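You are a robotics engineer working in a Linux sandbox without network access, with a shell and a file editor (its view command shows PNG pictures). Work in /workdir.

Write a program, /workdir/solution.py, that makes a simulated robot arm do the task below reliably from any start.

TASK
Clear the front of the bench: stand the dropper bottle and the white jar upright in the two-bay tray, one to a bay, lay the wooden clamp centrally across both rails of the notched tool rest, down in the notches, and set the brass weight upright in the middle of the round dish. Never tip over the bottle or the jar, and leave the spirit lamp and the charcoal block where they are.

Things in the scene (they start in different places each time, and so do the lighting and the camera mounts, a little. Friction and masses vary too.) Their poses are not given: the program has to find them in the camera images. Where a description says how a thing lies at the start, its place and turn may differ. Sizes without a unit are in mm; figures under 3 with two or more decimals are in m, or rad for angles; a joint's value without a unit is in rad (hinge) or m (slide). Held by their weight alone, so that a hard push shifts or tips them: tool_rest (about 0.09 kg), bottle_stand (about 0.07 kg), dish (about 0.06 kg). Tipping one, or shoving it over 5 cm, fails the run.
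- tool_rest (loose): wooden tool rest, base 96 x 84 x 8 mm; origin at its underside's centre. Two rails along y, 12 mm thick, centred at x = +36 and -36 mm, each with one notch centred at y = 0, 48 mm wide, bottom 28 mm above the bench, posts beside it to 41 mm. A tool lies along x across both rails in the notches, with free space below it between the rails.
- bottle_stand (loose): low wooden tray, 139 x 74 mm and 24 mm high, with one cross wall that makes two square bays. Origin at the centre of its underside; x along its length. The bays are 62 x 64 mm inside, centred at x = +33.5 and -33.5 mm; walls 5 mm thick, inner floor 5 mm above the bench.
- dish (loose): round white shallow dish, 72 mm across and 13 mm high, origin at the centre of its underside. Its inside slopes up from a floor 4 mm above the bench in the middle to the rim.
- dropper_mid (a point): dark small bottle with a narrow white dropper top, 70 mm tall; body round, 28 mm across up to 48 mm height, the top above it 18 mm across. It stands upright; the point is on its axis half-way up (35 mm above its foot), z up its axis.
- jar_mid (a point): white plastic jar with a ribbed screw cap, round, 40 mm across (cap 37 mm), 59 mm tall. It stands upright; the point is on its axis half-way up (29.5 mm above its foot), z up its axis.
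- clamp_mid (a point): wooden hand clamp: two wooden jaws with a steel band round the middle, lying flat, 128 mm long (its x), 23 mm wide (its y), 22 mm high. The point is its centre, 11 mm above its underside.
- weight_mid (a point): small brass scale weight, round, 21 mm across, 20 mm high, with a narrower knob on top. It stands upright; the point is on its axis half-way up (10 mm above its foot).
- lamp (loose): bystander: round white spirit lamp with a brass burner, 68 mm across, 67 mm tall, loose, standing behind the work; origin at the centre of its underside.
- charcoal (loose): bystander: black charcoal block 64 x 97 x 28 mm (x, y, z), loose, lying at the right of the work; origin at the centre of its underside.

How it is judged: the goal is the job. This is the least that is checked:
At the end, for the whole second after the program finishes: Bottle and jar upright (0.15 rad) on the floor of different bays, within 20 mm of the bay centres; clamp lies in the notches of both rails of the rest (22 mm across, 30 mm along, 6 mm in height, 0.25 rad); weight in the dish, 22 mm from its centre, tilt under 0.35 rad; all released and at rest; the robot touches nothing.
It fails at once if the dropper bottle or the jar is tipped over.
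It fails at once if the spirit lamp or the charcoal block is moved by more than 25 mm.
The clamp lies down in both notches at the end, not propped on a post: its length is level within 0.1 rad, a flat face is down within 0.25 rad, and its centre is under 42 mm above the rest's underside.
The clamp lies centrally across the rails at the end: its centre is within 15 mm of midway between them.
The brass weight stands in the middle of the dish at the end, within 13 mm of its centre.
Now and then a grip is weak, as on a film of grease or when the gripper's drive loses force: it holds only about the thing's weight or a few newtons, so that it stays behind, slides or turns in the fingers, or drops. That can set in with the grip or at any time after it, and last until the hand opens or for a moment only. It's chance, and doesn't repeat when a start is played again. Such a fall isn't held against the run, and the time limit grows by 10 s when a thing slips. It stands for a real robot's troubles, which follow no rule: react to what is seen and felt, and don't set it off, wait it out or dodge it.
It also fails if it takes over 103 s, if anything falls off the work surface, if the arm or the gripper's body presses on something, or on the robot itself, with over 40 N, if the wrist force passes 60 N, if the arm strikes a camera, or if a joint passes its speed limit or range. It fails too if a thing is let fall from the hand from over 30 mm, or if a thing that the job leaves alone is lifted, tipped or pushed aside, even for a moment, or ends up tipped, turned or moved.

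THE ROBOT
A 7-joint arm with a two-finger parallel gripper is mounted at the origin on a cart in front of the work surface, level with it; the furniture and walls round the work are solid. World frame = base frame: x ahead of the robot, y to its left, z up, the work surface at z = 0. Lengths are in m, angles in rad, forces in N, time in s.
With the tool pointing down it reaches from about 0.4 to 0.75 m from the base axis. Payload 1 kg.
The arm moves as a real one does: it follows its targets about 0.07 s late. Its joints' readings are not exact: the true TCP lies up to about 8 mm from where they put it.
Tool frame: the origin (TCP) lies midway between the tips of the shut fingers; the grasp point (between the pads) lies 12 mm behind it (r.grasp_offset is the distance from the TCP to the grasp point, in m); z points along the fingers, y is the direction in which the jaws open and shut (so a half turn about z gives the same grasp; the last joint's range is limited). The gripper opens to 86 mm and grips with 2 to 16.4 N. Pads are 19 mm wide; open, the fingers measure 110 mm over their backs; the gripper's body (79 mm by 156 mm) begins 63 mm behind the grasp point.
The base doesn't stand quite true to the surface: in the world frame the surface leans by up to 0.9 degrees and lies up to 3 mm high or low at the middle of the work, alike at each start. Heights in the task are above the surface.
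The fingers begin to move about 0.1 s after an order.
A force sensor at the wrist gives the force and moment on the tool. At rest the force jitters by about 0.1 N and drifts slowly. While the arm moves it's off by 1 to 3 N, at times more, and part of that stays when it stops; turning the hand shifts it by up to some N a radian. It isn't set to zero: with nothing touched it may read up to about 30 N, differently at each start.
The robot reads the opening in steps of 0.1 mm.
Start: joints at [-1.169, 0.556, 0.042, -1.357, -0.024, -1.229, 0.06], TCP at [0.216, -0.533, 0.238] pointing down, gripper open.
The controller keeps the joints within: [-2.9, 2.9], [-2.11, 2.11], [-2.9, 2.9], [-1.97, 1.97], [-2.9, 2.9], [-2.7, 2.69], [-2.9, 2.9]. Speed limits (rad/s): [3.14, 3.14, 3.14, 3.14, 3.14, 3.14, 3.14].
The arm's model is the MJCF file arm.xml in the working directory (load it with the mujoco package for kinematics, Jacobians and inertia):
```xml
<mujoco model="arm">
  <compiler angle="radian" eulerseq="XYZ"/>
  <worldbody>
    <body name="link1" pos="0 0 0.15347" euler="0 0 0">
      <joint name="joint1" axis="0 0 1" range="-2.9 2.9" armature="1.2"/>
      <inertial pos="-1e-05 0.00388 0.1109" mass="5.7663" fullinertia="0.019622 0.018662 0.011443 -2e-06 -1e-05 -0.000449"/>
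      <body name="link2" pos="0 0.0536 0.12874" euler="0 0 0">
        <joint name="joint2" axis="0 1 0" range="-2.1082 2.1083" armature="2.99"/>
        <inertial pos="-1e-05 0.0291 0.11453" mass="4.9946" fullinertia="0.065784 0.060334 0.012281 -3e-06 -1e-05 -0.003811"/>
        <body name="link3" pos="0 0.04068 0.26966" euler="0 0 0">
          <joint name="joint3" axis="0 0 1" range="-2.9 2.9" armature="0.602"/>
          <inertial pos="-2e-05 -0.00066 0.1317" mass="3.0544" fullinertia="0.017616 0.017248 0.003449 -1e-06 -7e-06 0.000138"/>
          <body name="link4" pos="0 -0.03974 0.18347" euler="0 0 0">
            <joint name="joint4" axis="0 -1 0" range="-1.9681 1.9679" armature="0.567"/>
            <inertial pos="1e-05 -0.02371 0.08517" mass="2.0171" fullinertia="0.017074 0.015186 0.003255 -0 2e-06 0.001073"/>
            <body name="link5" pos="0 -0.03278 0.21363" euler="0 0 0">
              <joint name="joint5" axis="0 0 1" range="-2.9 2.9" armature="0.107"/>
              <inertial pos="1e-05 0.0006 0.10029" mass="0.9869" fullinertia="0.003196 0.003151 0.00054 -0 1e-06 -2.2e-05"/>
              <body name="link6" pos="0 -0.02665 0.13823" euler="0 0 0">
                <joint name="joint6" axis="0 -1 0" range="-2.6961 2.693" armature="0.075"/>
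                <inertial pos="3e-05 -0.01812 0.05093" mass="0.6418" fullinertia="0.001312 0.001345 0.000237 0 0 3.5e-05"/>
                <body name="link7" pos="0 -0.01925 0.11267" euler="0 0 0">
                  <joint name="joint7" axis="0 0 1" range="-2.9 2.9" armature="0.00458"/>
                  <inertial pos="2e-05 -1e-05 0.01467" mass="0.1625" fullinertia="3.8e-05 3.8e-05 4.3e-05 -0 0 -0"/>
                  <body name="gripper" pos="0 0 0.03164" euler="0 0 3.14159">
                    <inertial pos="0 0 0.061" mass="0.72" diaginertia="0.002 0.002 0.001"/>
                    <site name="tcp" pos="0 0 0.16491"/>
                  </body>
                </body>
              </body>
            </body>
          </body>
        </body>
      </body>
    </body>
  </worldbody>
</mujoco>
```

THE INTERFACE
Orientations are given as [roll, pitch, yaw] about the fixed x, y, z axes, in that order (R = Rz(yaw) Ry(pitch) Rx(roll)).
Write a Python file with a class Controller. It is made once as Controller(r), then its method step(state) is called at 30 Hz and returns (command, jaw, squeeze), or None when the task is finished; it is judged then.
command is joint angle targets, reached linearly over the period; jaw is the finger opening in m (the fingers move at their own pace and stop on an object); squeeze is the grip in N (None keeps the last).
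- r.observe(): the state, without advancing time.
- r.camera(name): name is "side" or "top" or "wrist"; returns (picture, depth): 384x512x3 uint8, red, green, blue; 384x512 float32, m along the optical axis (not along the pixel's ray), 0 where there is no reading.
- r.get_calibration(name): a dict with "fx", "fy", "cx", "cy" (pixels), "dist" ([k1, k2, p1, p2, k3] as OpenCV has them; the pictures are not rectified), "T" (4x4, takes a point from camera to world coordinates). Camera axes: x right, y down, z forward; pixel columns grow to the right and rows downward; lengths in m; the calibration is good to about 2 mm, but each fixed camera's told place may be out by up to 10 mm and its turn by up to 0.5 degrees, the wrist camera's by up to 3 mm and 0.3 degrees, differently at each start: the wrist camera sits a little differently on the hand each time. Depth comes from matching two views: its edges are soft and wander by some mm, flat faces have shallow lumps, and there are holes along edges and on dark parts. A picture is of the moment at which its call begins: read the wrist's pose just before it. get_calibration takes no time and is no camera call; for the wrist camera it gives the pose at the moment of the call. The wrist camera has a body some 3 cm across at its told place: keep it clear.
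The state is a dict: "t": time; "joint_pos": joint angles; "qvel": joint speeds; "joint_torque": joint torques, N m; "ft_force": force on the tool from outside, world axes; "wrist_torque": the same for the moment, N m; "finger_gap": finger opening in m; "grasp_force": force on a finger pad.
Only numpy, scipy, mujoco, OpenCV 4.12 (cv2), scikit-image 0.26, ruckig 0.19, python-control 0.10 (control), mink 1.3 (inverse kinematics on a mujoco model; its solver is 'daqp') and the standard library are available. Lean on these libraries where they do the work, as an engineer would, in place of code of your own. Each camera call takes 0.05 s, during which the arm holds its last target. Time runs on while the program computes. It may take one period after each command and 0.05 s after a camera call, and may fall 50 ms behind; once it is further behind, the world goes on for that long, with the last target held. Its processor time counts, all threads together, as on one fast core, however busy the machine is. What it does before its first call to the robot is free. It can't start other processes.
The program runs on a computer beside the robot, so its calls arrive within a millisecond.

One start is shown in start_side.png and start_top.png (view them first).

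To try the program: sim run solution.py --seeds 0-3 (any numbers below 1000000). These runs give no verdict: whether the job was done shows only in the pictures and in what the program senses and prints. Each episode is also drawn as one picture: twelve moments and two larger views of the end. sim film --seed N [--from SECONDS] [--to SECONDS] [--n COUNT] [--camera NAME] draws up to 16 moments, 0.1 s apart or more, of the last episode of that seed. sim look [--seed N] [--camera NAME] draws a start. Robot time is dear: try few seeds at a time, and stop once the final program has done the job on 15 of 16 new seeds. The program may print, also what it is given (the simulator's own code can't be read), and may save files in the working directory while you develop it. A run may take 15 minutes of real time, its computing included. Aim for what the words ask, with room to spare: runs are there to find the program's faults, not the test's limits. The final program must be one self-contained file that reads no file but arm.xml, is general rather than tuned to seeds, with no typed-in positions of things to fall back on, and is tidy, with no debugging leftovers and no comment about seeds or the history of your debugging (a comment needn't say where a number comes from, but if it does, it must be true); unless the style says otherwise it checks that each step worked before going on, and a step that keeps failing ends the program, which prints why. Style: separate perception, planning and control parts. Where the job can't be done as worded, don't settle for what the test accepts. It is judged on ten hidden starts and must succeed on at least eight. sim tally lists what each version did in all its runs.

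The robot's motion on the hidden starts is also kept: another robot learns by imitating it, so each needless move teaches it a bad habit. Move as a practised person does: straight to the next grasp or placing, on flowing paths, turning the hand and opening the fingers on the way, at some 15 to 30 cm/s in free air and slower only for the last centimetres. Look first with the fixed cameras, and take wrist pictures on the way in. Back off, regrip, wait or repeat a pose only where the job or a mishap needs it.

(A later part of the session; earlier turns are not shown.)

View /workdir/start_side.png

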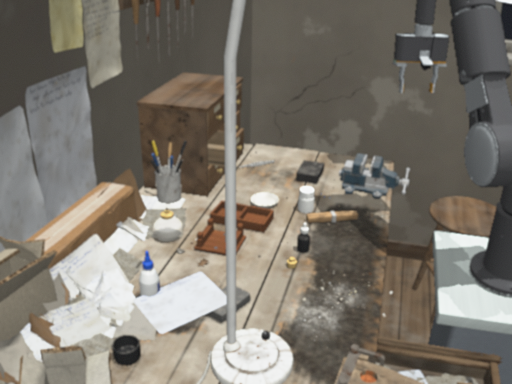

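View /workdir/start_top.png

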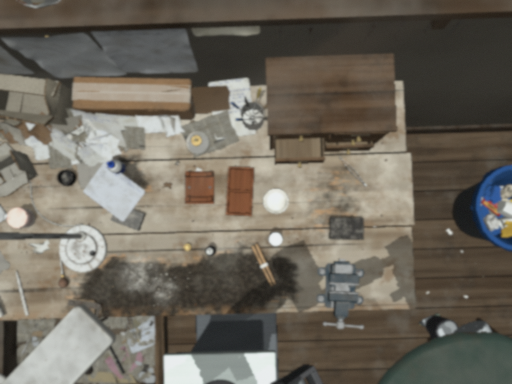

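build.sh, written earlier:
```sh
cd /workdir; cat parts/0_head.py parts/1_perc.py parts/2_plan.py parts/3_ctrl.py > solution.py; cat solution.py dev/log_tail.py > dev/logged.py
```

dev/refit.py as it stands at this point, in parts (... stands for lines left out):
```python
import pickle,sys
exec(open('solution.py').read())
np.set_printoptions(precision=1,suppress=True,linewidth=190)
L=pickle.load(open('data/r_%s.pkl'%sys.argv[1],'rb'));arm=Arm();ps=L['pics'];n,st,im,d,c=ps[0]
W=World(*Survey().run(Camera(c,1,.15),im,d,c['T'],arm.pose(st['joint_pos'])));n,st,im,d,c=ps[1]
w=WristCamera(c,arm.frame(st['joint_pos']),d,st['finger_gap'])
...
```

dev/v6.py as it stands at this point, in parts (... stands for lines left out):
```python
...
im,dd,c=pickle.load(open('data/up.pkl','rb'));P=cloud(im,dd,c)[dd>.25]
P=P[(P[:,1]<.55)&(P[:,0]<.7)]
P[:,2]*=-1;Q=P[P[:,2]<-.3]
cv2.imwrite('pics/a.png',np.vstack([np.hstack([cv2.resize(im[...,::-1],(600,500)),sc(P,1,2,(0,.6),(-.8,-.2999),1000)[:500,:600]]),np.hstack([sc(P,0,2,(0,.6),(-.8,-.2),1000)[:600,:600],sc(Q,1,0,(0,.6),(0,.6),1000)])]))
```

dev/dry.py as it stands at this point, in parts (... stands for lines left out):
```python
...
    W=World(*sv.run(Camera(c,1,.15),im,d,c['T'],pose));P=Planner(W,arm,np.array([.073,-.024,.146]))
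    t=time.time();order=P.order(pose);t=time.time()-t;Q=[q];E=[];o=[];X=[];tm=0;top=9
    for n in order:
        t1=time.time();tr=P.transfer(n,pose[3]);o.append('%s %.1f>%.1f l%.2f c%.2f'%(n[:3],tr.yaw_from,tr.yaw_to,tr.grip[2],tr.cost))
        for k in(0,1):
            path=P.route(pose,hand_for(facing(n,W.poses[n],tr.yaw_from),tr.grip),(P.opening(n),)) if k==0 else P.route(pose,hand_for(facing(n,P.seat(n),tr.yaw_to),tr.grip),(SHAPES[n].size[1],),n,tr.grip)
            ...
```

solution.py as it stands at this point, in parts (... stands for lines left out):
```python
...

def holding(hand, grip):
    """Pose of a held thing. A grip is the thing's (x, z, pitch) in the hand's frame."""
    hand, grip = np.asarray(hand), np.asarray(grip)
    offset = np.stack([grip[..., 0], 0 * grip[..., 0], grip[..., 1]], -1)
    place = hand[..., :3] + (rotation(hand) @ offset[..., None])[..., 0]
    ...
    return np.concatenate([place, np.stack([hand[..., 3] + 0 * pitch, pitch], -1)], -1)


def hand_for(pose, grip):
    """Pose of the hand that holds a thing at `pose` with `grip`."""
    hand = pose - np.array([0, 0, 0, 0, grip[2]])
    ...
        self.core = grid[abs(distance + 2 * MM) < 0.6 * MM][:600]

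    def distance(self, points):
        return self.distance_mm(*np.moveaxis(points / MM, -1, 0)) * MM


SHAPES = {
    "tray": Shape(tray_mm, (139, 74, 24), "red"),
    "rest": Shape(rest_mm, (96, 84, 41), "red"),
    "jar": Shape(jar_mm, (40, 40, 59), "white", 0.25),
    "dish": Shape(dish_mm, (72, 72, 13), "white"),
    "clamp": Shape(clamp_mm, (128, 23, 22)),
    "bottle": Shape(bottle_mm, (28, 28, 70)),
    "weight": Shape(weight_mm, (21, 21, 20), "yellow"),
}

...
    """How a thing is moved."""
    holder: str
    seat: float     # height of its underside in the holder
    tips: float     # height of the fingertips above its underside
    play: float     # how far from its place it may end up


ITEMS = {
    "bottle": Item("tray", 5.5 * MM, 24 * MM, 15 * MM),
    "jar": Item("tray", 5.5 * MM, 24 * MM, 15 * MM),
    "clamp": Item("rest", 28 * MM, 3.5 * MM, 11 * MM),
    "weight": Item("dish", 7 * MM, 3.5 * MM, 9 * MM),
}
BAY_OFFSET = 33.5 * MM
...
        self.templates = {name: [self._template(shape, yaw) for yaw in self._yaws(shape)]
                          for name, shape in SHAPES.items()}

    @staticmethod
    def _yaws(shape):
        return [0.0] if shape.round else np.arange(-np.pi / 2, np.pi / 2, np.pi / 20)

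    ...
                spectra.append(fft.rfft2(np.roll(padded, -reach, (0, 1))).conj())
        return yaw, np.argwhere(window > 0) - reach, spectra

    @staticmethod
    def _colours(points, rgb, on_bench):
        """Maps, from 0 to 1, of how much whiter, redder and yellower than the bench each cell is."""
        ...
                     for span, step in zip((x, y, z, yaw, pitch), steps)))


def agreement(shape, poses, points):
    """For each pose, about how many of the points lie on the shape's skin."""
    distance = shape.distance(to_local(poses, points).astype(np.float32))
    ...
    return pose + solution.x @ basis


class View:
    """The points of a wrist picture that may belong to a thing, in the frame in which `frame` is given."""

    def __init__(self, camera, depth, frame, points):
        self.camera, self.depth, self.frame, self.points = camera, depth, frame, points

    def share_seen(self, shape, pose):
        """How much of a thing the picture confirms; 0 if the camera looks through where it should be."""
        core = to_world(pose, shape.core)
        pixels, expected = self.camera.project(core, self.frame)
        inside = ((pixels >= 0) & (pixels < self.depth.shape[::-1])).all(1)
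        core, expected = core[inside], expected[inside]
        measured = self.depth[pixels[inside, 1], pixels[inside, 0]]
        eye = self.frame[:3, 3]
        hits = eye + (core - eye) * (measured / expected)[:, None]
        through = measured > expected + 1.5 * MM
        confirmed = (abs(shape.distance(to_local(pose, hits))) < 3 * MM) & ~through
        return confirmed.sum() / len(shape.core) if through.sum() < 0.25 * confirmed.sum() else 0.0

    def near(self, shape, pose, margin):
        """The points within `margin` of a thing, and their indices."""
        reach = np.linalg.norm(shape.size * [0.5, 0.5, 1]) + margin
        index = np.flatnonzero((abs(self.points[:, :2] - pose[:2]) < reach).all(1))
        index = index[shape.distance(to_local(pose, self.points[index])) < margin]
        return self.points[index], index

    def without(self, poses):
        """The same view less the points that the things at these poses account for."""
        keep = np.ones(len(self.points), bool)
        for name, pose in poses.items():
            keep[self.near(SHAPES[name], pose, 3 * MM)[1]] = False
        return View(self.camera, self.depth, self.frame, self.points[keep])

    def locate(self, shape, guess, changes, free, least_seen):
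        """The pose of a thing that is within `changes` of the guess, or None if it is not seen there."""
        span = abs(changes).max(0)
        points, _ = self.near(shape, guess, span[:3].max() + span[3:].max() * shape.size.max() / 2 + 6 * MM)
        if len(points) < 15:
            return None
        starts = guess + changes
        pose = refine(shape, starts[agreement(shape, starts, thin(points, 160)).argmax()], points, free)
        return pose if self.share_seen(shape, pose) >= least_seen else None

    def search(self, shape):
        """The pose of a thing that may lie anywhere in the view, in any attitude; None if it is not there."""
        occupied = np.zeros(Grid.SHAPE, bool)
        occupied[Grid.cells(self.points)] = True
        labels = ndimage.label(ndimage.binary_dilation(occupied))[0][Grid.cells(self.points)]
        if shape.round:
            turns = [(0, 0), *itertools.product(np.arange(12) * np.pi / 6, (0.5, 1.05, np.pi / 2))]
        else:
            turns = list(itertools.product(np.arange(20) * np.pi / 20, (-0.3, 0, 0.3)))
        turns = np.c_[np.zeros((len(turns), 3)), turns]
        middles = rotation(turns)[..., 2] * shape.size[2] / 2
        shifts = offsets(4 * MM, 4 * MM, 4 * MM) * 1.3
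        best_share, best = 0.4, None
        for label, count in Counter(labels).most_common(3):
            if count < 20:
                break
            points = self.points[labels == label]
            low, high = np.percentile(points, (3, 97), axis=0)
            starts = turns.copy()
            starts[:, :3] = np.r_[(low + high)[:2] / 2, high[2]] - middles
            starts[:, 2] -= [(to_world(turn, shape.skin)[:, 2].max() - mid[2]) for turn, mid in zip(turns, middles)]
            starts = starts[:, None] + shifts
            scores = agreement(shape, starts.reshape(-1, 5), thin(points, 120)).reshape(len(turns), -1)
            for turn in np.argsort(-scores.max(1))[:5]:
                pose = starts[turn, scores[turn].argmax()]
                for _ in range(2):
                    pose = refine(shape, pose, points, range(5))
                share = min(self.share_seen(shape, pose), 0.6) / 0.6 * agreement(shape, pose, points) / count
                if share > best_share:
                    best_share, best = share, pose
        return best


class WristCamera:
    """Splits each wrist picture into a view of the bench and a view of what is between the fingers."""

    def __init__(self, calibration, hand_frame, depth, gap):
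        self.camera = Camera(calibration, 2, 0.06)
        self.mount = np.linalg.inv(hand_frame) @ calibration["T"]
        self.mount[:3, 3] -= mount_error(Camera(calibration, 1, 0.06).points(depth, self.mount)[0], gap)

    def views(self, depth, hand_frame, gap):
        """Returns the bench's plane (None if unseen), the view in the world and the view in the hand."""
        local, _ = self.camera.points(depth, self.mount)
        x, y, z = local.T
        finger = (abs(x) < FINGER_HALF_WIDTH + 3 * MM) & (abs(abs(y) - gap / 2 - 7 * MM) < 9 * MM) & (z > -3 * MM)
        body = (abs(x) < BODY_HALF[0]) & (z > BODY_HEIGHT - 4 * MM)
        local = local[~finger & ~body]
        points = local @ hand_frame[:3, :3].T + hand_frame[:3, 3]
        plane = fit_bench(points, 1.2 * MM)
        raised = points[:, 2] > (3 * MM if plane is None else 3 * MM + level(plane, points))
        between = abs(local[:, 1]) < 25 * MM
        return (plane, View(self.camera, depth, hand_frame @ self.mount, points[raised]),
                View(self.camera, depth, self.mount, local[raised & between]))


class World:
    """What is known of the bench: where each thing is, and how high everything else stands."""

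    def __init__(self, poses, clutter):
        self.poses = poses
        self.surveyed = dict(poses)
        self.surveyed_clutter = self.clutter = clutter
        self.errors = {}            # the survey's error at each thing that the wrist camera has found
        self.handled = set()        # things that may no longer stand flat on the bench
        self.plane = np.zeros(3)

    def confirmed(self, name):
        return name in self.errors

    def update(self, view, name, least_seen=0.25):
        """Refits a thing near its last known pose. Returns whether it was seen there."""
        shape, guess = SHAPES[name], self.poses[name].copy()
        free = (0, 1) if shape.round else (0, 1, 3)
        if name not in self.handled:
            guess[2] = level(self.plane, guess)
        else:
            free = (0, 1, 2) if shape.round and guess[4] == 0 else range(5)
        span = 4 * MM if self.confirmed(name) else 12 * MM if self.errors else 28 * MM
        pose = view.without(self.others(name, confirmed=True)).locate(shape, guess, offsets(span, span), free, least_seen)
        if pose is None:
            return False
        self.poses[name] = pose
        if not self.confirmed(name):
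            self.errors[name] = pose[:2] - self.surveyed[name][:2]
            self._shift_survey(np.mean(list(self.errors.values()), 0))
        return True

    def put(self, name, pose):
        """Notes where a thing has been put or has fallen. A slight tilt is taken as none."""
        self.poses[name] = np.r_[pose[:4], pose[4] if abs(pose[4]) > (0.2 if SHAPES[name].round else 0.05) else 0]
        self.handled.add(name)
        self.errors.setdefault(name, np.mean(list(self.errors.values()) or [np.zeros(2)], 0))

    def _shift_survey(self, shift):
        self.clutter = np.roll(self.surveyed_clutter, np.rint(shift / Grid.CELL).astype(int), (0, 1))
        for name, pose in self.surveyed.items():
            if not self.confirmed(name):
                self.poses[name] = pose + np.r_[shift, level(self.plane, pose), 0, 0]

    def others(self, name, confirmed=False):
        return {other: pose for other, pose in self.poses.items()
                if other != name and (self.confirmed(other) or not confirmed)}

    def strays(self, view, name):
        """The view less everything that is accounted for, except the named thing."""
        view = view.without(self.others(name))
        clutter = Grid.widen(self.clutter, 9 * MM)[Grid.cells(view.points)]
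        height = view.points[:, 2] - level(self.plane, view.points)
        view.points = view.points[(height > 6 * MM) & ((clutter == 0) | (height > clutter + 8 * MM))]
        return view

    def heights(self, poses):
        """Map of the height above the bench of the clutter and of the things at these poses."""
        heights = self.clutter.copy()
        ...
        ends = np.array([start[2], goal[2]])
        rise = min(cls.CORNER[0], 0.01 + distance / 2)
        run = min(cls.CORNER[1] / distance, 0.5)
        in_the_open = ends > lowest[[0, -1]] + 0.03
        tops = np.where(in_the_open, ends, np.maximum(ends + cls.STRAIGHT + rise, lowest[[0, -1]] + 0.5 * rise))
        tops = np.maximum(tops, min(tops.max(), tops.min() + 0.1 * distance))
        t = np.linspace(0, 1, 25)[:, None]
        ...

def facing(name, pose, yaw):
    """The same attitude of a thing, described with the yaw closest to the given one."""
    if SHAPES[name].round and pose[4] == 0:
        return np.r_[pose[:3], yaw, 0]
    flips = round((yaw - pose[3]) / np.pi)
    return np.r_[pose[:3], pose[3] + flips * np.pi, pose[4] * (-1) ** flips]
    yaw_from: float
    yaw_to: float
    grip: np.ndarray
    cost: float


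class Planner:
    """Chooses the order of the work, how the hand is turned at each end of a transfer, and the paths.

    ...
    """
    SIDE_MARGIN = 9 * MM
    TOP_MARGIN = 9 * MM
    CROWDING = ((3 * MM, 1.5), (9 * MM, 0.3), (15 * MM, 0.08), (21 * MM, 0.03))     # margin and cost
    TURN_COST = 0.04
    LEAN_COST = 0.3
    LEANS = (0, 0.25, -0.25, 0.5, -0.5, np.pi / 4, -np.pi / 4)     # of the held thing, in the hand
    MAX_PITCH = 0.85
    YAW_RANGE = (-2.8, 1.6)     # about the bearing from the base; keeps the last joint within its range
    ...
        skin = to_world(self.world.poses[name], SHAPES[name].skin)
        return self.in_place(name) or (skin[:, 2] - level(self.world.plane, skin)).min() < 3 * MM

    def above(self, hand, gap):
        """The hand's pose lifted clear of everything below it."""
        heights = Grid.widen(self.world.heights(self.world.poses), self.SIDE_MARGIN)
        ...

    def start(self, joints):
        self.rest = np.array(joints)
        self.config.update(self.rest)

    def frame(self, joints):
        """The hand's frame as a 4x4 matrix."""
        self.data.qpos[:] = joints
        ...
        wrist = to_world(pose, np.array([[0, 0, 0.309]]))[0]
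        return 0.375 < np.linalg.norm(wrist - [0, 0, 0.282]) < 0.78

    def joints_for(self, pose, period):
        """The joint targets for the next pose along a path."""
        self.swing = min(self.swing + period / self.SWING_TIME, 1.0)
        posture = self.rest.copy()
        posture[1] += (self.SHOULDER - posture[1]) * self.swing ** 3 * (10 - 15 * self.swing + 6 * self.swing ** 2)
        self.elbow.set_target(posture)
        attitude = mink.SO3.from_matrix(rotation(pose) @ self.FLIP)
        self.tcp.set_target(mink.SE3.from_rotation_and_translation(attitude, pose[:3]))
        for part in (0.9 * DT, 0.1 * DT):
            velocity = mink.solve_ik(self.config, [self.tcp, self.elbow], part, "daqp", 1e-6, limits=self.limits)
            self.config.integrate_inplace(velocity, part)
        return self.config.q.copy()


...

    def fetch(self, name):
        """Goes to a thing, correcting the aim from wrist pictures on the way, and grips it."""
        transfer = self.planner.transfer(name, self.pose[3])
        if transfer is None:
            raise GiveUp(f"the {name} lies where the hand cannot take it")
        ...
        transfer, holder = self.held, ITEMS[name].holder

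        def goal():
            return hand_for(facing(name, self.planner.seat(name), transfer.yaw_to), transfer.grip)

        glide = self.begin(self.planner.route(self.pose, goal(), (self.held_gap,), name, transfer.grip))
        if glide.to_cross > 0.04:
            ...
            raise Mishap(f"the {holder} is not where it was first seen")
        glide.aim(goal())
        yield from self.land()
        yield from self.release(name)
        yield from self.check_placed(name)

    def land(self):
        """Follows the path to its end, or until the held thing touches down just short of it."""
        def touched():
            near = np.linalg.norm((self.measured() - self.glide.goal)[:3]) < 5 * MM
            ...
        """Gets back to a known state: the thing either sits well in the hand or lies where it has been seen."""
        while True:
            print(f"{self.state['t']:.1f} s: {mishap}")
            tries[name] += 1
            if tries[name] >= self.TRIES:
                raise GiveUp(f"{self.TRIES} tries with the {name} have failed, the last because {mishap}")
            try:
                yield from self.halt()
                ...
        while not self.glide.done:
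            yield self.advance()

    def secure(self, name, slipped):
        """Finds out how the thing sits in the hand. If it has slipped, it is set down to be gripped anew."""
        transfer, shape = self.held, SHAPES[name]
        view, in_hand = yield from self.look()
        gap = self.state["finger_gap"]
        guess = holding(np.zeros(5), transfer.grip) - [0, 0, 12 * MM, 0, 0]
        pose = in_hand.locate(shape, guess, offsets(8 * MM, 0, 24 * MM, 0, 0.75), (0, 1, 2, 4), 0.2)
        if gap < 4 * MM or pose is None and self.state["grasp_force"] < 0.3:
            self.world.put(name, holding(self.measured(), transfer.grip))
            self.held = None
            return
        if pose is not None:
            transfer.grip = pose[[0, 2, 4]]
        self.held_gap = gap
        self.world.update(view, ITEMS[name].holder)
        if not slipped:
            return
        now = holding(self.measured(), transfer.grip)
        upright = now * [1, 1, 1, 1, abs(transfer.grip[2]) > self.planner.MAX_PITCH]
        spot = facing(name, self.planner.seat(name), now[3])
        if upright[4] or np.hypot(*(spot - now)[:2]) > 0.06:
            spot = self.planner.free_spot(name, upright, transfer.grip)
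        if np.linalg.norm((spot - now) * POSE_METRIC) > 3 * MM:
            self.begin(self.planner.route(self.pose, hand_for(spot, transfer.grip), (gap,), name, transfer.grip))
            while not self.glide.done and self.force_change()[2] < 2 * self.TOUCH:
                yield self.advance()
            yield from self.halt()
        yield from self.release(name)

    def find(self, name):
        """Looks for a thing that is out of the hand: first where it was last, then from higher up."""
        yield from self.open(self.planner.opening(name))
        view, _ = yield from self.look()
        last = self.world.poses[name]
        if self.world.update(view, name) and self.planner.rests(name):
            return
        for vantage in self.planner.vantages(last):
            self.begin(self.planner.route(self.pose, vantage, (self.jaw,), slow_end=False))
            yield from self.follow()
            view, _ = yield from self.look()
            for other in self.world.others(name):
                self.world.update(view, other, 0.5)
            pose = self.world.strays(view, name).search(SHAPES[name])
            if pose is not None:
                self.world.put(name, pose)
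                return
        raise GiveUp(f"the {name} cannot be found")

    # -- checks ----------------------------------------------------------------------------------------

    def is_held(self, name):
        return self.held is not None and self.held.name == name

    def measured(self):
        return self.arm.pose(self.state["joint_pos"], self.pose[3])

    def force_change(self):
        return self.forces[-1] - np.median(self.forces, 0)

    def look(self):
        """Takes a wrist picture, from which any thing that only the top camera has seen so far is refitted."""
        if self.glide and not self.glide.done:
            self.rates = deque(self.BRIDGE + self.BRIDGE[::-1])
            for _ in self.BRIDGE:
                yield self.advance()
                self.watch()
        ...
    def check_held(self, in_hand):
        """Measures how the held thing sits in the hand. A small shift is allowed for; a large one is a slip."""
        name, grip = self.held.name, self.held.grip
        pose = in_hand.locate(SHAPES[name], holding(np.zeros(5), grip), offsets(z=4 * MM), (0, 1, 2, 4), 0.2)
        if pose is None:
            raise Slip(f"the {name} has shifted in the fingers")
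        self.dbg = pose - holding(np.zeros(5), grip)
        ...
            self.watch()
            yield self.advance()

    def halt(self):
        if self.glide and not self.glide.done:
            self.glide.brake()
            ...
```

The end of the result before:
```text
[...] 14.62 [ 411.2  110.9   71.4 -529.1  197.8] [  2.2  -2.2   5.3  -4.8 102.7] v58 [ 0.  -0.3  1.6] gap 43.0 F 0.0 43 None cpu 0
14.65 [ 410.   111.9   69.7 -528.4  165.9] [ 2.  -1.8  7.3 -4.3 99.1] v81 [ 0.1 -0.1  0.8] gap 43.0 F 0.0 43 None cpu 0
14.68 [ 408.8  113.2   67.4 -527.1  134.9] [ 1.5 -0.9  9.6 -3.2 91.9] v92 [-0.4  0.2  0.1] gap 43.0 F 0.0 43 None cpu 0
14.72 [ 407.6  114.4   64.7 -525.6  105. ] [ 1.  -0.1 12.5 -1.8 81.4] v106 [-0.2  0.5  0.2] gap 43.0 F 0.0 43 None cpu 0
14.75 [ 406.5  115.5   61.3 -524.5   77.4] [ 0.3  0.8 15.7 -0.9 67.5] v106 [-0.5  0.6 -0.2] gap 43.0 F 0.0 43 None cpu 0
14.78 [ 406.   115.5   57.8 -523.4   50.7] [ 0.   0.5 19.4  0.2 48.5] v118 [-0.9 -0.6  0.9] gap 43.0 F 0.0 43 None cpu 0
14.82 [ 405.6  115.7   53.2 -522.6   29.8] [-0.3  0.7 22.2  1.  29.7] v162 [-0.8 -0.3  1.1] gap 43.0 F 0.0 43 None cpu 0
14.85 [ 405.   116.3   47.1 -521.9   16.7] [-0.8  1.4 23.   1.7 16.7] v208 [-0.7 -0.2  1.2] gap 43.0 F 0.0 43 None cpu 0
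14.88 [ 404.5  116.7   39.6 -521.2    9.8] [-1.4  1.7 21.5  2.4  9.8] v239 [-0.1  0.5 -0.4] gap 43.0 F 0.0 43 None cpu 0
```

```bash
cd /workdir; cat > dev/wp.py <<'E'
import pickle,sys,cv2,numpy as np
L=pickle.load(open('data/r_%s.pkl'%sys.argv[1],'rb'));T=[]
for n,st,im,d,c in L['pics']:
    if n=='wrist' and any(float(a)<=st['t']<=float(b) for a,b in zip(sys.argv[2::2],sys.argv[3::2])):
        I=im[...,::-1].copy();cv2.putText(I,'%.2f'%st['t'],(5,20),0,.7,(0,255,255),2);T.append(I)
while len(T)%3:T.append(T[0]*0)
cv2.imwrite('pics/a.png',np.vstack([np.hstack(T[i:i+3]) for i in range(0,len(T),3)]))
E
python dev/wp.py 14987720 4.3 5.5 15.3 16.8
```

View /workdir/pics/a.png

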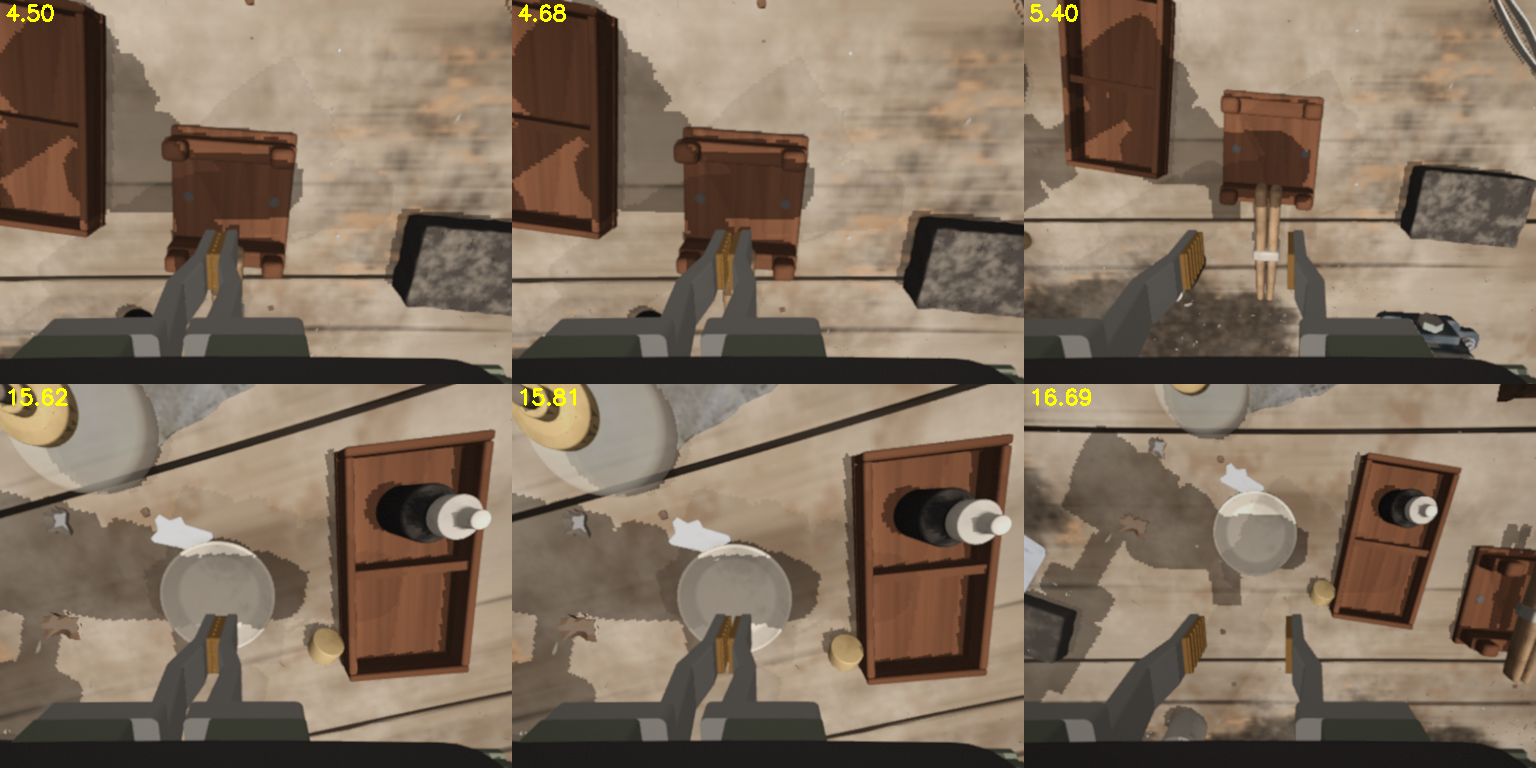

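```bash
cd /workdir; python - <<'E'
exec(open('dev/ed.py').read())
# ---------------- head
sub(H,'''    tips: float     # height of the fingertips above its underside
''','''    hold: float     # height above its underside at which the pads should meet it
    tips: float     # least height of the fingertips above its underside that keeps them off the holder
''')
sub(H,'5.5 * MM, 24 * MM','5.5 * MM, 30 * MM, 24 * MM');sub(H,'28 * MM, 3.5 * MM','28 * MM, 11 * MM, 3.5 * MM');sub(H,'7 * MM, 3.5 * MM','7 * MM, 7 * MM, 4 * MM')
between(H,'    hand, grip = np.asarray(hand)','def hand_for','''    return np.r_[to_world(hand, np.array([[grip[0], 0, grip[1]]]))[0], hand[3], hand[4] + grip[2]]


''')
sub(H,'''        return self.distance_mm(*np.moveaxis(points / MM, -1, 0)) * MM
''','''        return self.distance_mm(*np.moveaxis(points / MM, -1, 0)) * MM

    def span(self, pitch):
        """Heights of its lowest and its highest point above its origin."""
        heights = self.skin[:, 2] * np.cos(pitch) - self.skin[:, 0] * np.sin(pitch)
        return heights.min(), heights.max()

    def on_end(self, pose):
        """Whether it is round and its axis vertical, so that its yaw means nothing."""
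        return self.round and abs(np.sin(pose[4])) < 1e-6
''')
# ---------------- perception
between(P,'def agreement(','class WristCamera','''class View:
    """The points of a wrist picture that may belong to a thing, in the frame in which `frame` is given."""

    def __init__(self, camera, depth, frame, points):
        self.camera, self.depth, self.frame, self.points = camera, depth, frame, points
        self.eye = frame[:3, 3]

    def only(self, keep):
        return View(self.camera, self.depth, self.frame, self.points[keep])

    def near(self, shape, pose, margin):
        """Mask of the points within `margin` of a thing."""
        reach = np.linalg.norm(shape.size * [0.5, 0.5, 1]) + margin
        mask = (abs(self.points[:, 0] - pose[0]) < reach) & (abs(self.points[:, 1] - pose[1]) < reach)
        mask[mask] = shape.distance(to_local(pose, self.points[mask])) < margin
        return mask

    def without(self, poses):
        """The same view less the points that the things at these poses account for."""
        keep = np.ones(len(self.points), bool)
        for name, pose in poses.items():
            keep &= ~self.near(SHAPES[name], pose, 3 * MM)
        return self.only(keep)

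    def agreement(self, shape, poses, points):
        """For each pose and point, from 0 to 1, how well the point lies on a face turned to the camera."""
        towards = self.eye - points
        nearer = points + 2 * MM * towards / np.linalg.norm(towards, axis=1, keepdims=True)
        at, before = (shape.distance(to_local(poses, p).astype(np.float32)) for p in (points, nearer))
        return np.exp(-(at / (3 * MM)) ** 2) * (before > at)

    def refine(self, shape, pose, points, free):
        """The pose near the given one that fits the points best, changed only along the `free` axes."""
        points = thin(points, 700)
        points = points[self.agreement(shape, pose, points) > 0.02]
        if len(points) < 15:
            return pose
        basis = np.diag([MM, MM, MM, MM / shape.radius, MM / (shape.size.max() / 2)])[list(free)]

        def misfit(change):
            distance = shape.distance(to_local(pose + change @ basis, points)) / MM
            return np.concatenate([distance, 0.2 * change], -1)

        def slope(change):
            nudge = 0.2 * np.eye(len(free))
            return (misfit(change + nudge) - misfit(change - nudge)).T / 0.4

        fit = least_squares(misfit, np.zeros(len(free)), slope, loss="cauchy", x_scale=4.0, max_nfev=15, ftol=1e-3)
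        return pose + fit.x @ basis

    def share_seen(self, shape, pose):
        """How much of a thing the picture confirms; 0 if the camera looks through where it should be."""
        core = to_world(pose, shape.core)
        pixels, expected = self.camera.project(core, self.frame)
        inside = ((pixels >= 0) & (pixels < self.depth.shape[::-1])).all(1)
        core, expected = core[inside], expected[inside]
        measured = self.depth[pixels[inside, 1], pixels[inside, 0]]
        hits = self.eye + (core - self.eye) * (measured / expected)[:, None]
        through = measured > expected + 1.5 * MM
        confirmed = (abs(shape.distance(to_local(pose, hits))) < 3 * MM) & ~through
        return confirmed.sum() / len(shape.core) if through.sum() < 0.25 * confirmed.sum() else 0.0

    def locate(self, shape, guess, changes, free, least_seen):
        """The pose of a thing that is within `changes` of the guess, or None if it is not seen there."""
        span = abs(changes).max(0)
        points = self.points[self.near(shape, guess, span[:3].max() + span[3:].max() * shape.size.max() / 2 + 6 * MM)]
        if len(points) < 15:
            return None
        starts = guess + changes
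        pose = starts[self.agreement(shape, starts, thin(points, 160)).sum(1).argmax()]
        for _ in range(2):
            pose = self.refine(shape, pose, points, free)
        return pose if self.share_seen(shape, pose) >= least_seen else None

    def search(self, shape, plane):
        """The pose of a thing that may lie anywhere in the view, in any attitude; None if it is not there."""
        occupied = np.zeros(Grid.SHAPE, bool)
        occupied[Grid.cells(self.points)] = True
        labels = ndimage.label(ndimage.binary_dilation(occupied))[0][Grid.cells(self.points)]
        if shape.round:
            turns = [(0, 0), (0, np.pi), *itertools.product(np.arange(12) * np.pi / 6, (0.5, 1.05, np.pi / 2, 2.1))]
        else:
            turns = list(itertools.product(np.arange(20) * np.pi / 20, (-0.3, 0, 0.3)))
        turns = np.c_[np.zeros((len(turns), 3)), turns]
        tops = rotation(turns)[..., 2] * shape.size[2] / 2
        tops[:, 2] = [shape.span(pitch)[1] for pitch in turns[:, 4]]
        best_score, best = 0.45, None
        for label, count in Counter(labels).most_common(4):
            points = self.points[labels == label]
            low, high = np.percentile(points, (3, 97), axis=0)
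            if count < 20 or high[2] - level(plane, high) < 0.75 * shape.size.min():
                continue
            starts = turns.copy()
            starts[:, :3] = np.r_[(low + high)[:2] / 2, high[2]] - tops
            starts = starts[:, None] + offsets(4 * MM, 4 * MM, 4 * MM)
            scores = self.agreement(shape, starts, thin(points, 120)).sum(-1)
            for turn in {0, *np.argsort(-scores.max(1))[:6]}:
                pose = starts[turn, scores[turn].argmax()]
                for _ in range(3):
                    pose = self.refine(shape, pose, points, range(5))
                sunk = pose[2] + shape.span(pose[4])[0] < level(plane, pose) - 3 * MM
                score = min(self.share_seen(shape, pose) / 0.6, 1) * self.agreement(shape, pose, points).mean()
                score *= 1 + 0.03 * np.cos(pose[4])     # the jar looks much the same either way up
                if score > best_score and not sunk:
                    best_score, best = score, pose
        return best


''')
between(P,'    def update(self, view, name','    def _shift_survey','''    def update(self, view, name, least_seen=0.25):
        """Refits a thing near its last known pose. Returns whether it was seen there."""
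        shape, guess = SHAPES[name], self.poses[name].copy()
        free = [0, 1] if shape.on_end(guess) else [0, 1, 3]
        if name in self.handled:
            free += [2] if shape.round else [2, 4]
        else:
            guess[2] = level(self.plane, guess)
        span = 4 * MM if self.confirmed(name) else 12 * MM if self.errors else 28 * MM
        view = view.only(view.near(shape, guess, span + 12 * MM)).without(self.others(name, confirmed=True))
        pose = view.locate(shape, guess, offsets(span, span), free, least_seen)
        if pose is None:
            return False
        self.poses[name] = pose
        if not self.confirmed(name):
            self.errors[name] = pose[:2] - self.surveyed[name][:2]
            self._shift_survey(np.mean(list(self.errors.values()), 0))
        return True

    def put(self, name, pose):
        """Notes where a thing has been put or has fallen. Nearly on end or nearly flat is taken as quite so."""
        shape, pose = SHAPES[name], pose.copy()
        pose[4] = np.arctan2(np.sin(pose[4]), np.cos(pose[4]))
        square = np.round(pose[4] / (np.pi / 2)) * np.pi / 2
        if abs(pose[4] - square) < (0.25 if shape.round else 0.05):
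            middle = holding(pose, (0, shape.size[2] / 2, 0))
            pose = holding(np.r_[middle[:4], square], (0, -shape.size[2] / 2, 0))
        self.poses[name] = pose
        self.handled.add(name)
        self.errors.setdefault(name, np.mean(list(self.errors.values()) or [np.zeros(2)], 0))

    def on_bench(self, name, pose):
        """The pose lowered or raised until the thing touches the bench."""
        pose = pose.copy()
        pose[..., 2] = level(self.plane, pose) - SHAPES[name].span(pose.reshape(-1, 5)[0, 4])[0]
        return pose

''')
between(P,'    def strays(','    def heights(','''    def search(self, view, name):
        """Looks for a thing among whatever in the view is not accounted for. Returns whether it was found."""
        view = view.without(self.others(name))
        clutter = Grid.widen(self.clutter, 9 * MM)[Grid.cells(view.points)]
        height = view.points[:, 2] - level(self.plane, view.points)
        stray = (height > 6 * MM) & ((clutter == 0) | (height > clutter + 8 * MM)) & within_reach(view.points)
        pose = view.only(stray).search(SHAPES[name], self.plane)
        if pose is not None:
            self.put(name, pose)
        return pose is not None

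''')
# ---------------- planning
sub(L,'lowest[[0, -1]] + 0.03\n','lowest[[0, -1]] + 2 * MM\n')
sub(L,'if SHAPES[name].round and pose[4] == 0:\n        return np.r_[pose[:3], yaw, 0]','if SHAPES[name].on_end(pose):\n        return np.r_[pose[:3], yaw, abs(pose[4])]')
sub(L,'''    cost: float

''','''    cost: float
    stage: np.ndarray | None    # where it is laid on the bench, if it cannot go to its seat in one move

''')
sub(L,'CROWDING = ((3 * MM, 1.5), (9 * MM, 0.3), (15 * MM, 0.08), (21 * MM, 0.03))     # margin and cost','COLLISION = 10.0\n    CROWDING = ((0, COLLISION), (3 * MM, 1.5), (9 * MM, 0.3), (15 * MM, 0.08), (21 * MM, 0.03))     # margin, cost')
sub(L,'LEANS = (0, 0.25, -0.25, 0.5, -0.5, np.pi / 4, -np.pi / 4)     # of the held thing, in the hand','PITCHES = (0, 0.25, -0.25, 0.5, -0.5, np.pi / 4, -np.pi / 4)')
sub(L,'LEAN_COST','PITCH_COST')
between(L,'    @staticmethod\n    def grip(','    def above(','''    @staticmethod
    def grip(name, lean, ends):
        """The best grip that leans a thing by `lean` in the hand.

        For each end of the transfer, `ends` gives the thing's pitch and how far above the thing's lowest
        point the fingertips must stay.
        """
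        x, z = lattice(np.arange(-12, 13) * MM, np.arange(0, 80) * MM / 2).T      # of the TCP, in the thing's frame
        miss = np.hypot(x - 0.01 * np.sin(lean), z - ITEMS[name].hold + 0.01 * np.cos(lean))
        for pitch, least in ends:
            corner = z * np.cos(pitch) - x * np.sin(pitch) - FINGER_HALF_WIDTH * abs(np.sin(pitch - lean))
            miss += 10 * np.maximum(SHAPES[name].span(pitch)[0] + least - corner, 0)
        best = miss.argmin()
        return grip_of(np.array([x[best], 0, z[best], 0, -lean]), np.zeros(5))

    def transfer(self, name, yaw_now, poses, stage=None):
        """The cheapest way to bring a thing to its seat, or to `stage`, with everything at `poses`; or None."""
        others = {other: pose for other, pose in poses.items() if other != name}
        taking = putting = self.crowding(others)
        target, tips = stage, 3 * MM
        if stage is None:
            del others[ITEMS[name].holder]
            target, tips, putting = self.seat(name), ITEMS[name].tips, self.crowding(others)
        sources, targets = self.facings(name, poses[name]), self.facings(name, target)
        best, limit = None, self.COLLISION
        for pitch, start, end in itertools.product(self.PITCHES, np.unique(sources[:, 4]), np.unique(targets[:, 4])):
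            lean = end - pitch
            pitching = self.PITCH_COST * (abs(start - lean) + abs(pitch))
            if abs(start - lean) > self.MAX_PITCH or pitching >= limit:
                continue
            grip = self.grip(name, lean, ((start, 3 * MM), (end, tips)))
            takes = hand_for(sources[sources[:, 4] == start], grip)
            puts = hand_for(targets[targets[:, 4] == end], grip)
            first, second = takes[:, 3, None], puts[:, 3]
            turning = abs(first - yaw_now) + abs(second - first) + 0.6 * (first ** 2 + second ** 2)
            cost = (pitching + self.TURN_COST * turning + taking(takes, self.outline([self.opening(name)]))[:, None]
                    + putting(puts, self.outline([self.opening(name, releasing=True)])))
            while cost.min() < limit:
                i, j = np.unravel_index(cost.argmin(), cost.shape)
                if not self.arm.reaches(takes[i]):
                    cost[i] = np.inf
                elif not self.arm.reaches(puts[j]):
                    cost[:, j] = np.inf
                else:
                    best, limit = Transfer(name, takes[i, 3], puts[j, 3], grip, cost[i, j], stage), cost[i, j]
        return best

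    def next_transfer(self, name, yaw_now):
        """The transfer to a thing's seat or, for a fallen thing that has no good one, to a better lie."""
        poses = self.world.poses
        best = self.transfer(name, yaw_now, poses)
        if not SHAPES[name].round or poses[name][4] == 0 or best and best.cost < 1.5:
            return best
        limit = best.cost if best else np.inf
        from_above = self.grip(name, np.pi / 2, [(np.pi / 2, 3 * MM)])
        for yaw in np.arange(-4, 4) * np.pi / 4:
            stage = self.free_spot(name, np.r_[poses[name][:3], yaw, np.pi / 2], from_above, JAW_MAX)
            onward = self.transfer(name, 0.0, {**poses, name: stage})
            there = onward and onward.cost < limit and self.transfer(name, yaw_now, poses, stage)
            if there and there.cost + onward.cost < limit:
                best, limit = there, there.cost + onward.cost
        return best

    def free_spot(self, name, pose, grip, gap):
        """The nearest pose on the open bench at which a held thing can be set down in the given attitude."""
        spots = self.world.on_bench(name, pose + 4 * offsets(0.04, 0.04))
        distance = np.hypot(*spots[:, :2].T)
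        spots = spots[(distance > 0.39) & (distance < 0.68) & (spots[:, 0] > 1.4 * abs(spots[:, 1]))]
        crowding = self.crowding(self.world.others(name))
        cost = 0.5 * crowding(hand_for(spots, grip), self.outline([gap], name, grip))
        return spots[np.argmin(cost + np.hypot(*(spots - pose)[:, :2].T))]

''')
# ---------------- control
between(C,'    @staticmethod\n    def reaches','    def joints_for','''    def reaches(self, pose):
        """Whether the arm can hold the hand at this pose without cramping or swinging far to the left."""
        wrist = to_world(pose, np.array([[0, 0, 0.309]]))[0] - [0, 0, 0.282]    # from the shoulder
        if not 0.375 < np.linalg.norm(wrist) < 0.77 or np.arctan2(wrist[1], wrist[0]) > 0.4:
            return False
        if abs(pose[4]) < 0.3:
            return True
        trial = mink.Configuration(self.model, self.config.q)
        start = self.pose(trial.q)
        for share in np.linspace(0, 1.1, 23).clip(0, 1):
            self._solve(trial, start + share * (pose - start), 0.2)
        on_target = np.linalg.norm(self.tcp.compute_error(trial)) < 2 * MM
        return on_target and trial.q[5] < -0.35 and (abs(trial.q) < self.model.jnt_range[:, 1] - 0.05).all()

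    def _solve(self, config, pose, period):
        attitude = mink.SO3.from_matrix(rotation(pose) @ self.FLIP)
        self.tcp.set_target(mink.SE3.from_rotation_and_translation(attitude, pose[:3]))
        velocity = mink.solve_ik(config, [self.tcp, self.elbow], period, "daqp", 1e-6, limits=self.limits)
        config.integrate_inplace(velocity, period)

''')
between(C,'        attitude = mink.SO3.from_matrix(rotation(pose) @ self.FLIP)\n        self.tcp.set_target(mink.SE3.from_rotation_and_translation(attitude, pose[:3]))\n        for part','        return self.config.q.copy()','''        for part in (0.9, 0.1):
            self._solve(self.config, pose, part * DT)
''')
sub(C,'        self.config.update(self.rest)\n','        self.config.update(self.rest)\n        self.elbow.set_target(self.rest)\n')
sub(C,'self.planner.transfer(name, self.pose[3])','self.planner.next_transfer(name, self.pose[3])')
sub(C,'''            return hand_for(facing(name, self.planner.seat(name), transfer.yaw_to), transfer.grip)
''','''            target = self.planner.seat(name) if transfer.stage is None else transfer.stage
            return hand_for(facing(name, target, transfer.yaw_to), transfer.grip)
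''')
sub(C,'''        yield from self.release(name)
        yield from self.check_placed(name)
''','''        yield from self.release(name)
        if transfer.stage is not None:
            raise Mishap(f"the {name} could not be stood up in one move")
        yield from self.check_placed(name)
''')
sub(C,'tries[name] += 1','tries[name] += 2 if isinstance(mishap, Bump) else 1')
sub(C,'f"{self.TRIES} tries with the {name} have failed, the last because {mishap}"','f"too many tries with the {name} have failed, the last because {mishap}"')
between(C,'    def secure(','    # -- checks','''    def secure(self, name, slipped):
        """Finds out how the thing sits in the hand. If it has slipped, it is set down to be gripped anew."""
        transfer, shape = self.held, SHAPES[name]
        if self.state["finger_gap"] < 4 * MM or self.state["grasp_force"] == 0:
            self.world.put(name, self.world.on_bench(name, self.measured() * [1, 1, 1, 1, 0]))
            self.held = None
            return
        view, in_hand = yield from self.look()
        guess = holding(np.zeros(5), transfer.grip) - [0, 0, 16 * MM, 0, 0]
        pose = in_hand.locate(shape, guess, offsets(8 * MM, 0, 24 * MM), (0, 1, 2), 0.2)
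        if pose is None:
            pose = in_hand.locate(shape, guess, offsets(12 * MM, 0, 24 * MM, 0, 0.9), (0, 1, 2, 4), 0.2)
        if pose is not None:
            transfer.grip = pose[[0, 2, 4]]
        self.held_gap = self.state["finger_gap"]
        self.world.update(view, ITEMS[name].holder)
        if slipped:
            yield from self.set_down(name)

    def set_down(self, name):
        """Puts the held thing in its seat if that is near, or else on the nearest free part of the bench."""
        grip = self.held.grip
        now = holding(self.pose, grip)
        if abs(now[2] - self.world.on_bench(name, now)[2]) > 4 * MM:
            can_stand = abs(grip[2]) < self.planner.MAX_PITCH
            spot = facing(name, self.planner.seat(name), now[3])
            if not can_stand or np.hypot(*(spot - now)[:2]) > 0.06:
                spot = self.planner.free_spot(name, now * [1, 1, 1, 1, not can_stand], grip, self.planner.opening(name))
            self.begin(self.planner.route(self.pose, hand_for(spot, grip), (self.held_gap,), name, grip))
            while not self.glide.done and self.force_change()[2] < 2 * self.TOUCH and self.state["finger_gap"] > 4 * MM:
                yield self.advance()
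            yield from self.halt()
        yield from self.release(name)

    def find(self, name):
        """Looks for a thing that is out of the hand: first from where the hand is, then from higher up."""
        yield from self.open(self.planner.opening(name))
        yield from self.wait(0.1)
        view, _ = yield from self.look()
        if self.world.update(view, name, 0.4):
            return
        for vantage in self.planner.vantages(self.world.poses[name]):
            self.begin(self.planner.route(self.pose, vantage, (self.jaw,), slow_end=False))
            yield from self.follow()
            if (yield from self.search(name)):
                return
        raise GiveUp(f"the {name} cannot be found")

    def search(self, name):
        """Searches the wrist camera's view for a thing, and watches it until it lies still."""
        for _ in range(15):
            view, _ = yield from self.look()
            for other in self.world.others(name):
                self.world.update(view, other, 0.5)
            if not self.world.search(view, name):
                return False
            before = self.world.poses[name]
            yield from self.wait(0.1)
            view, _ = yield from self.look()
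            if self.world.update(view, name) and np.linalg.norm((self.world.poses[name] - before)[:2]) < 2.5 * MM:
                return True
        raise GiveUp(f"the {name} does not come to rest")

''')
sub(C,'''    def halt(self):''','''    def wait(self, seconds):
        for _ in range(round(seconds / DT)):
            yield self.command()

    def halt(self):''')
sub(C,'''        pose = in_hand.locate(SHAPES[name], holding(np.zeros(5), grip), offsets(z=4 * MM), (0, 1, 2, 4), 0.2)
''','''        shape = SHAPES[name]
        free = (0, 1, 2, 4) if shape.size.max() > 0.03 else (0, 1, 2)     # a small thing's tilt is too hard to see
        pose = in_hand.locate(shape, holding(np.zeros(5), grip), offsets(z=4 * MM), free, 0.2)
''')
sub('dev/dry.py','P.transfer(n,pose[3])','P.next_transfer(n,pose[3])')
E
sh dev/build.sh; OMP_NUM_THREADS=1 python dev/dry.py | cut -c1-150 | sed -n '1,5p;20p'; python dev/refit.py 14824813
cat > dev/srch.py <<'E'
import pickle,sys,time
exec(open('solution.py').read())
np.set_printoptions(precision=1,suppress=True,linewidth=190)
L=pickle.load(open('data/r_%s.pkl'%sys.argv[1],'rb'));arm=Arm();ps=L['pics'];n,st,im,d,c=ps[0];arm.start(st['joint_pos']);p0=arm.pose(st['joint_pos'])
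W=World(*Survey().run(Camera(c,1,.15),im,d,c['T'],p0));n,st,im,d,c=ps[1]
w=WristCamera(c,arm.frame(st['joint_pos']),d,st['finger_gap']);name=sys.argv[2];Pl=Planner(W,arm,w.mount[:3,3]);Pl.order(p0);arm.swing=1;arm.joints_for(p0,DT)
for n,st,im,d,c in ps[2:]:
    pl,v,h=w.views(d,arm.frame(st['joint_pos']),st['finger_gap'])
    if pl is not None:W.plane=pl
    for k in SHAPES:
        if not W.update(v,k,.4) and k in ITEMS and k!=name:
            o=W.poses[k];W.poses[k]=Pl.seat(k);W.handled.add(k)
            if not W.update(v,k,.4):W.poses[k]=o
    if float(sys.argv[3])<st['t']<float(sys.argv[4]):
        t=time.time();ok=W.search(v,name);print('%.2f'%st['t'],ok,W.poses[name]*1e3,'%.2fs'%(time.time()-t))
        if ok:
            arm.config.update(st['joint_pos']);t=time.time();print('   ',Pl.next_transfer(name,0.),'%.2fs'%(time.time()-t))
E
OMP_NUM_THREADS=1 python dev/srch.py 14987720 weight 15.5 19.5;python dev/srch.py 14987720 clamp 4.4 5.5
```

```text
plan 0.09/0.011 T15.6 ['cla 0.5>0.2 l0.00 c0.08', 'bot 0.0>0.0 l0.00 c0.01', 'jar 0.0>0.0 l0.00 c0.00', 'wei 0.0>0.0 l0.00 c0.00'] v 1.69 e 0.0 q4 -1.
plan 0.04/0.011 T14.7 ['bot 0.3>0.3 l0.00 c0.06', 'cla 0.2>0.0 l0.00 c0.04', 'wei 0.0>0.0 l0.00 c0.00', 'jar 0.0>0.0 l0.00 c0.00'] v 1.73 e 0.0 q4 -1.
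plan 0.06/0.011 T16.0 ['jar -0.5>-0.5 l0.00 c0.04', 'cla -0.2>-0.2 l0.00 c0.05', 'bot 0.0>0.0 l0.00 c0.01', 'wei 0.0>0.0 l0.00 c0.00'] v 1.58 e 0.0 q4
plan 0.18/0.013 T14.6 ['cla -0.3>-0.2 l-0.25 c0.30', 'wei 0.3>0.5 l0.00 c0.15', 'bot 0.3>0.3 l0.00 c0.01', 'jar -0.3>-0.3 l0.00 c0.02'] v 1.67 e 0.0 q
plan 0.03/0.011 T14.9 ['cla 0.0>0.0 l0.00 c0.05', 'bot 0.0>0.5 l0.00 c0.06', 'wei 0.5>0.5 l0.00 c0.01', 'jar 0.5>0.5 l0.00 c0.01'] v 1.71 e 0.0 q4 -1.
plan 0.18/0.012 T14.9 ['cla 0.0>-0.2 l-0.25 c0.31', 'bot -0.3>-0.3 l0.00 c0.12', 'jar 0.3>0.3 l0.00 c0.02', 'wei 0.3>0.3 l0.00 c0.00'] v 1.55 e 0.0 q4
1.6  tray                                       rest [ 484.  -226.6   -1.1   98.4] 0.66    dish                                     
2.3  tray                                       rest [ 484.5 -226.6   -2.1  106.5] 0.80    dish                                     
3.5  tray                                       rest [ 485.2 -228.4   -1.7  100.5] 0.79    dish                                     
4.9  tray [631.3  66.6  -2.3 149.1] 0.59        rest                                       dish [634.9 -62.7  -2.1   0. ] 0.97      
5.6  tray [631.4  66.1  -2.1 151.7] 0.38        rest                                       dish [634.1 -63.1  -1.8   0. ] 0.71      
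6.8  tray                                       rest [ 485.3 -228.7   -2.8  107. ] 0.99    dish                                     
7.9  tray                                       rest [ 485.6 -228.5   -2.7  106.3] 0.84    dish                                     
8.5  tray                                       rest [ 484.2 -229.2   -2.5   97.6] 0.69    dish                                     
9.2  tray                                       rest [ 483.8 -228.4   -2.    94.6] 0.51    dish                                     
10.5  tray [632.3  68.6  -3.2 147.6] 0.18        rest [ 485.2 -228.6   -3.1  103.6] 0.60    dish [638.3 -60.8  -3.    0. ] 0.25      
11.6  tray                                       rest [ 485.2 -228.9   -3.    82. ] 0.24    dish                                     
12.7  tray [631.7  65.7  -2.7 154.9] 0.59        rest                                       dish [635.4 -62.8  -2.2   0. ] 0.94      
13.3  tray [632.7  65.1  -2.4 148. ] 0.54        rest                                       dish [636.5 -63.1  -1.9   0. ] 0.82      
14.8  tray [632.9  68.5  -3.8 152.7] 0.42        rest                                       dish                                     
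15.9  tray                                       rest                                       dish                                     
16.6  tray [632.6  66.9  -3.1 148.4] 0.78        rest                                       dish [635.5 -61.6  -2.8   0. ] 0.93      
17.3  tray [632.7  66.4  -2.7 146.9] 0.67        rest                                       dish [635.8 -62.2  -2.4   0. ] 0.92      
18.0  tray [632.   66.3  -3.  147.5] 0.79        rest                                       dish [635.9 -62.1  -2.6   0. ] 0.93      
15.62 True [ 582.6  -34.1   11.8 2643.4 2097.3] 0.05s
    None 0.33s
15.81 True [ 745.1   62.4   51.8   37.9 -608.9] 0.13s
    Transfer(name='weight', yaw_from=np.float64(0.03791074717145998), yaw_to=np.float64(0.0), grip=array([ 0. , -0. , -0.2]), cost=np.float64(0.5957281217627617), stage=None) 0.02s
16.69 True [ 579.1  -34.7   12.4 2828.6 2191.3] 0.06s
    None 0.37s
17.92 False [ 579.1  -34.7   12.4 2828.6 2191.3] 0.00s
19.03 False [ 579.1  -34.7   12.4 2828.6 2191.3] 0.05s
4.50 False [ 388.1 -185.    -3.9  -38.9    0. ] 0.06s
4.68 False [ 388.1 -185.    -3.9  -38.9    0. ] 0.00s
5.40 False [ 388.1 -185.    -3.9  -38.9    0. ] 0.08s
```

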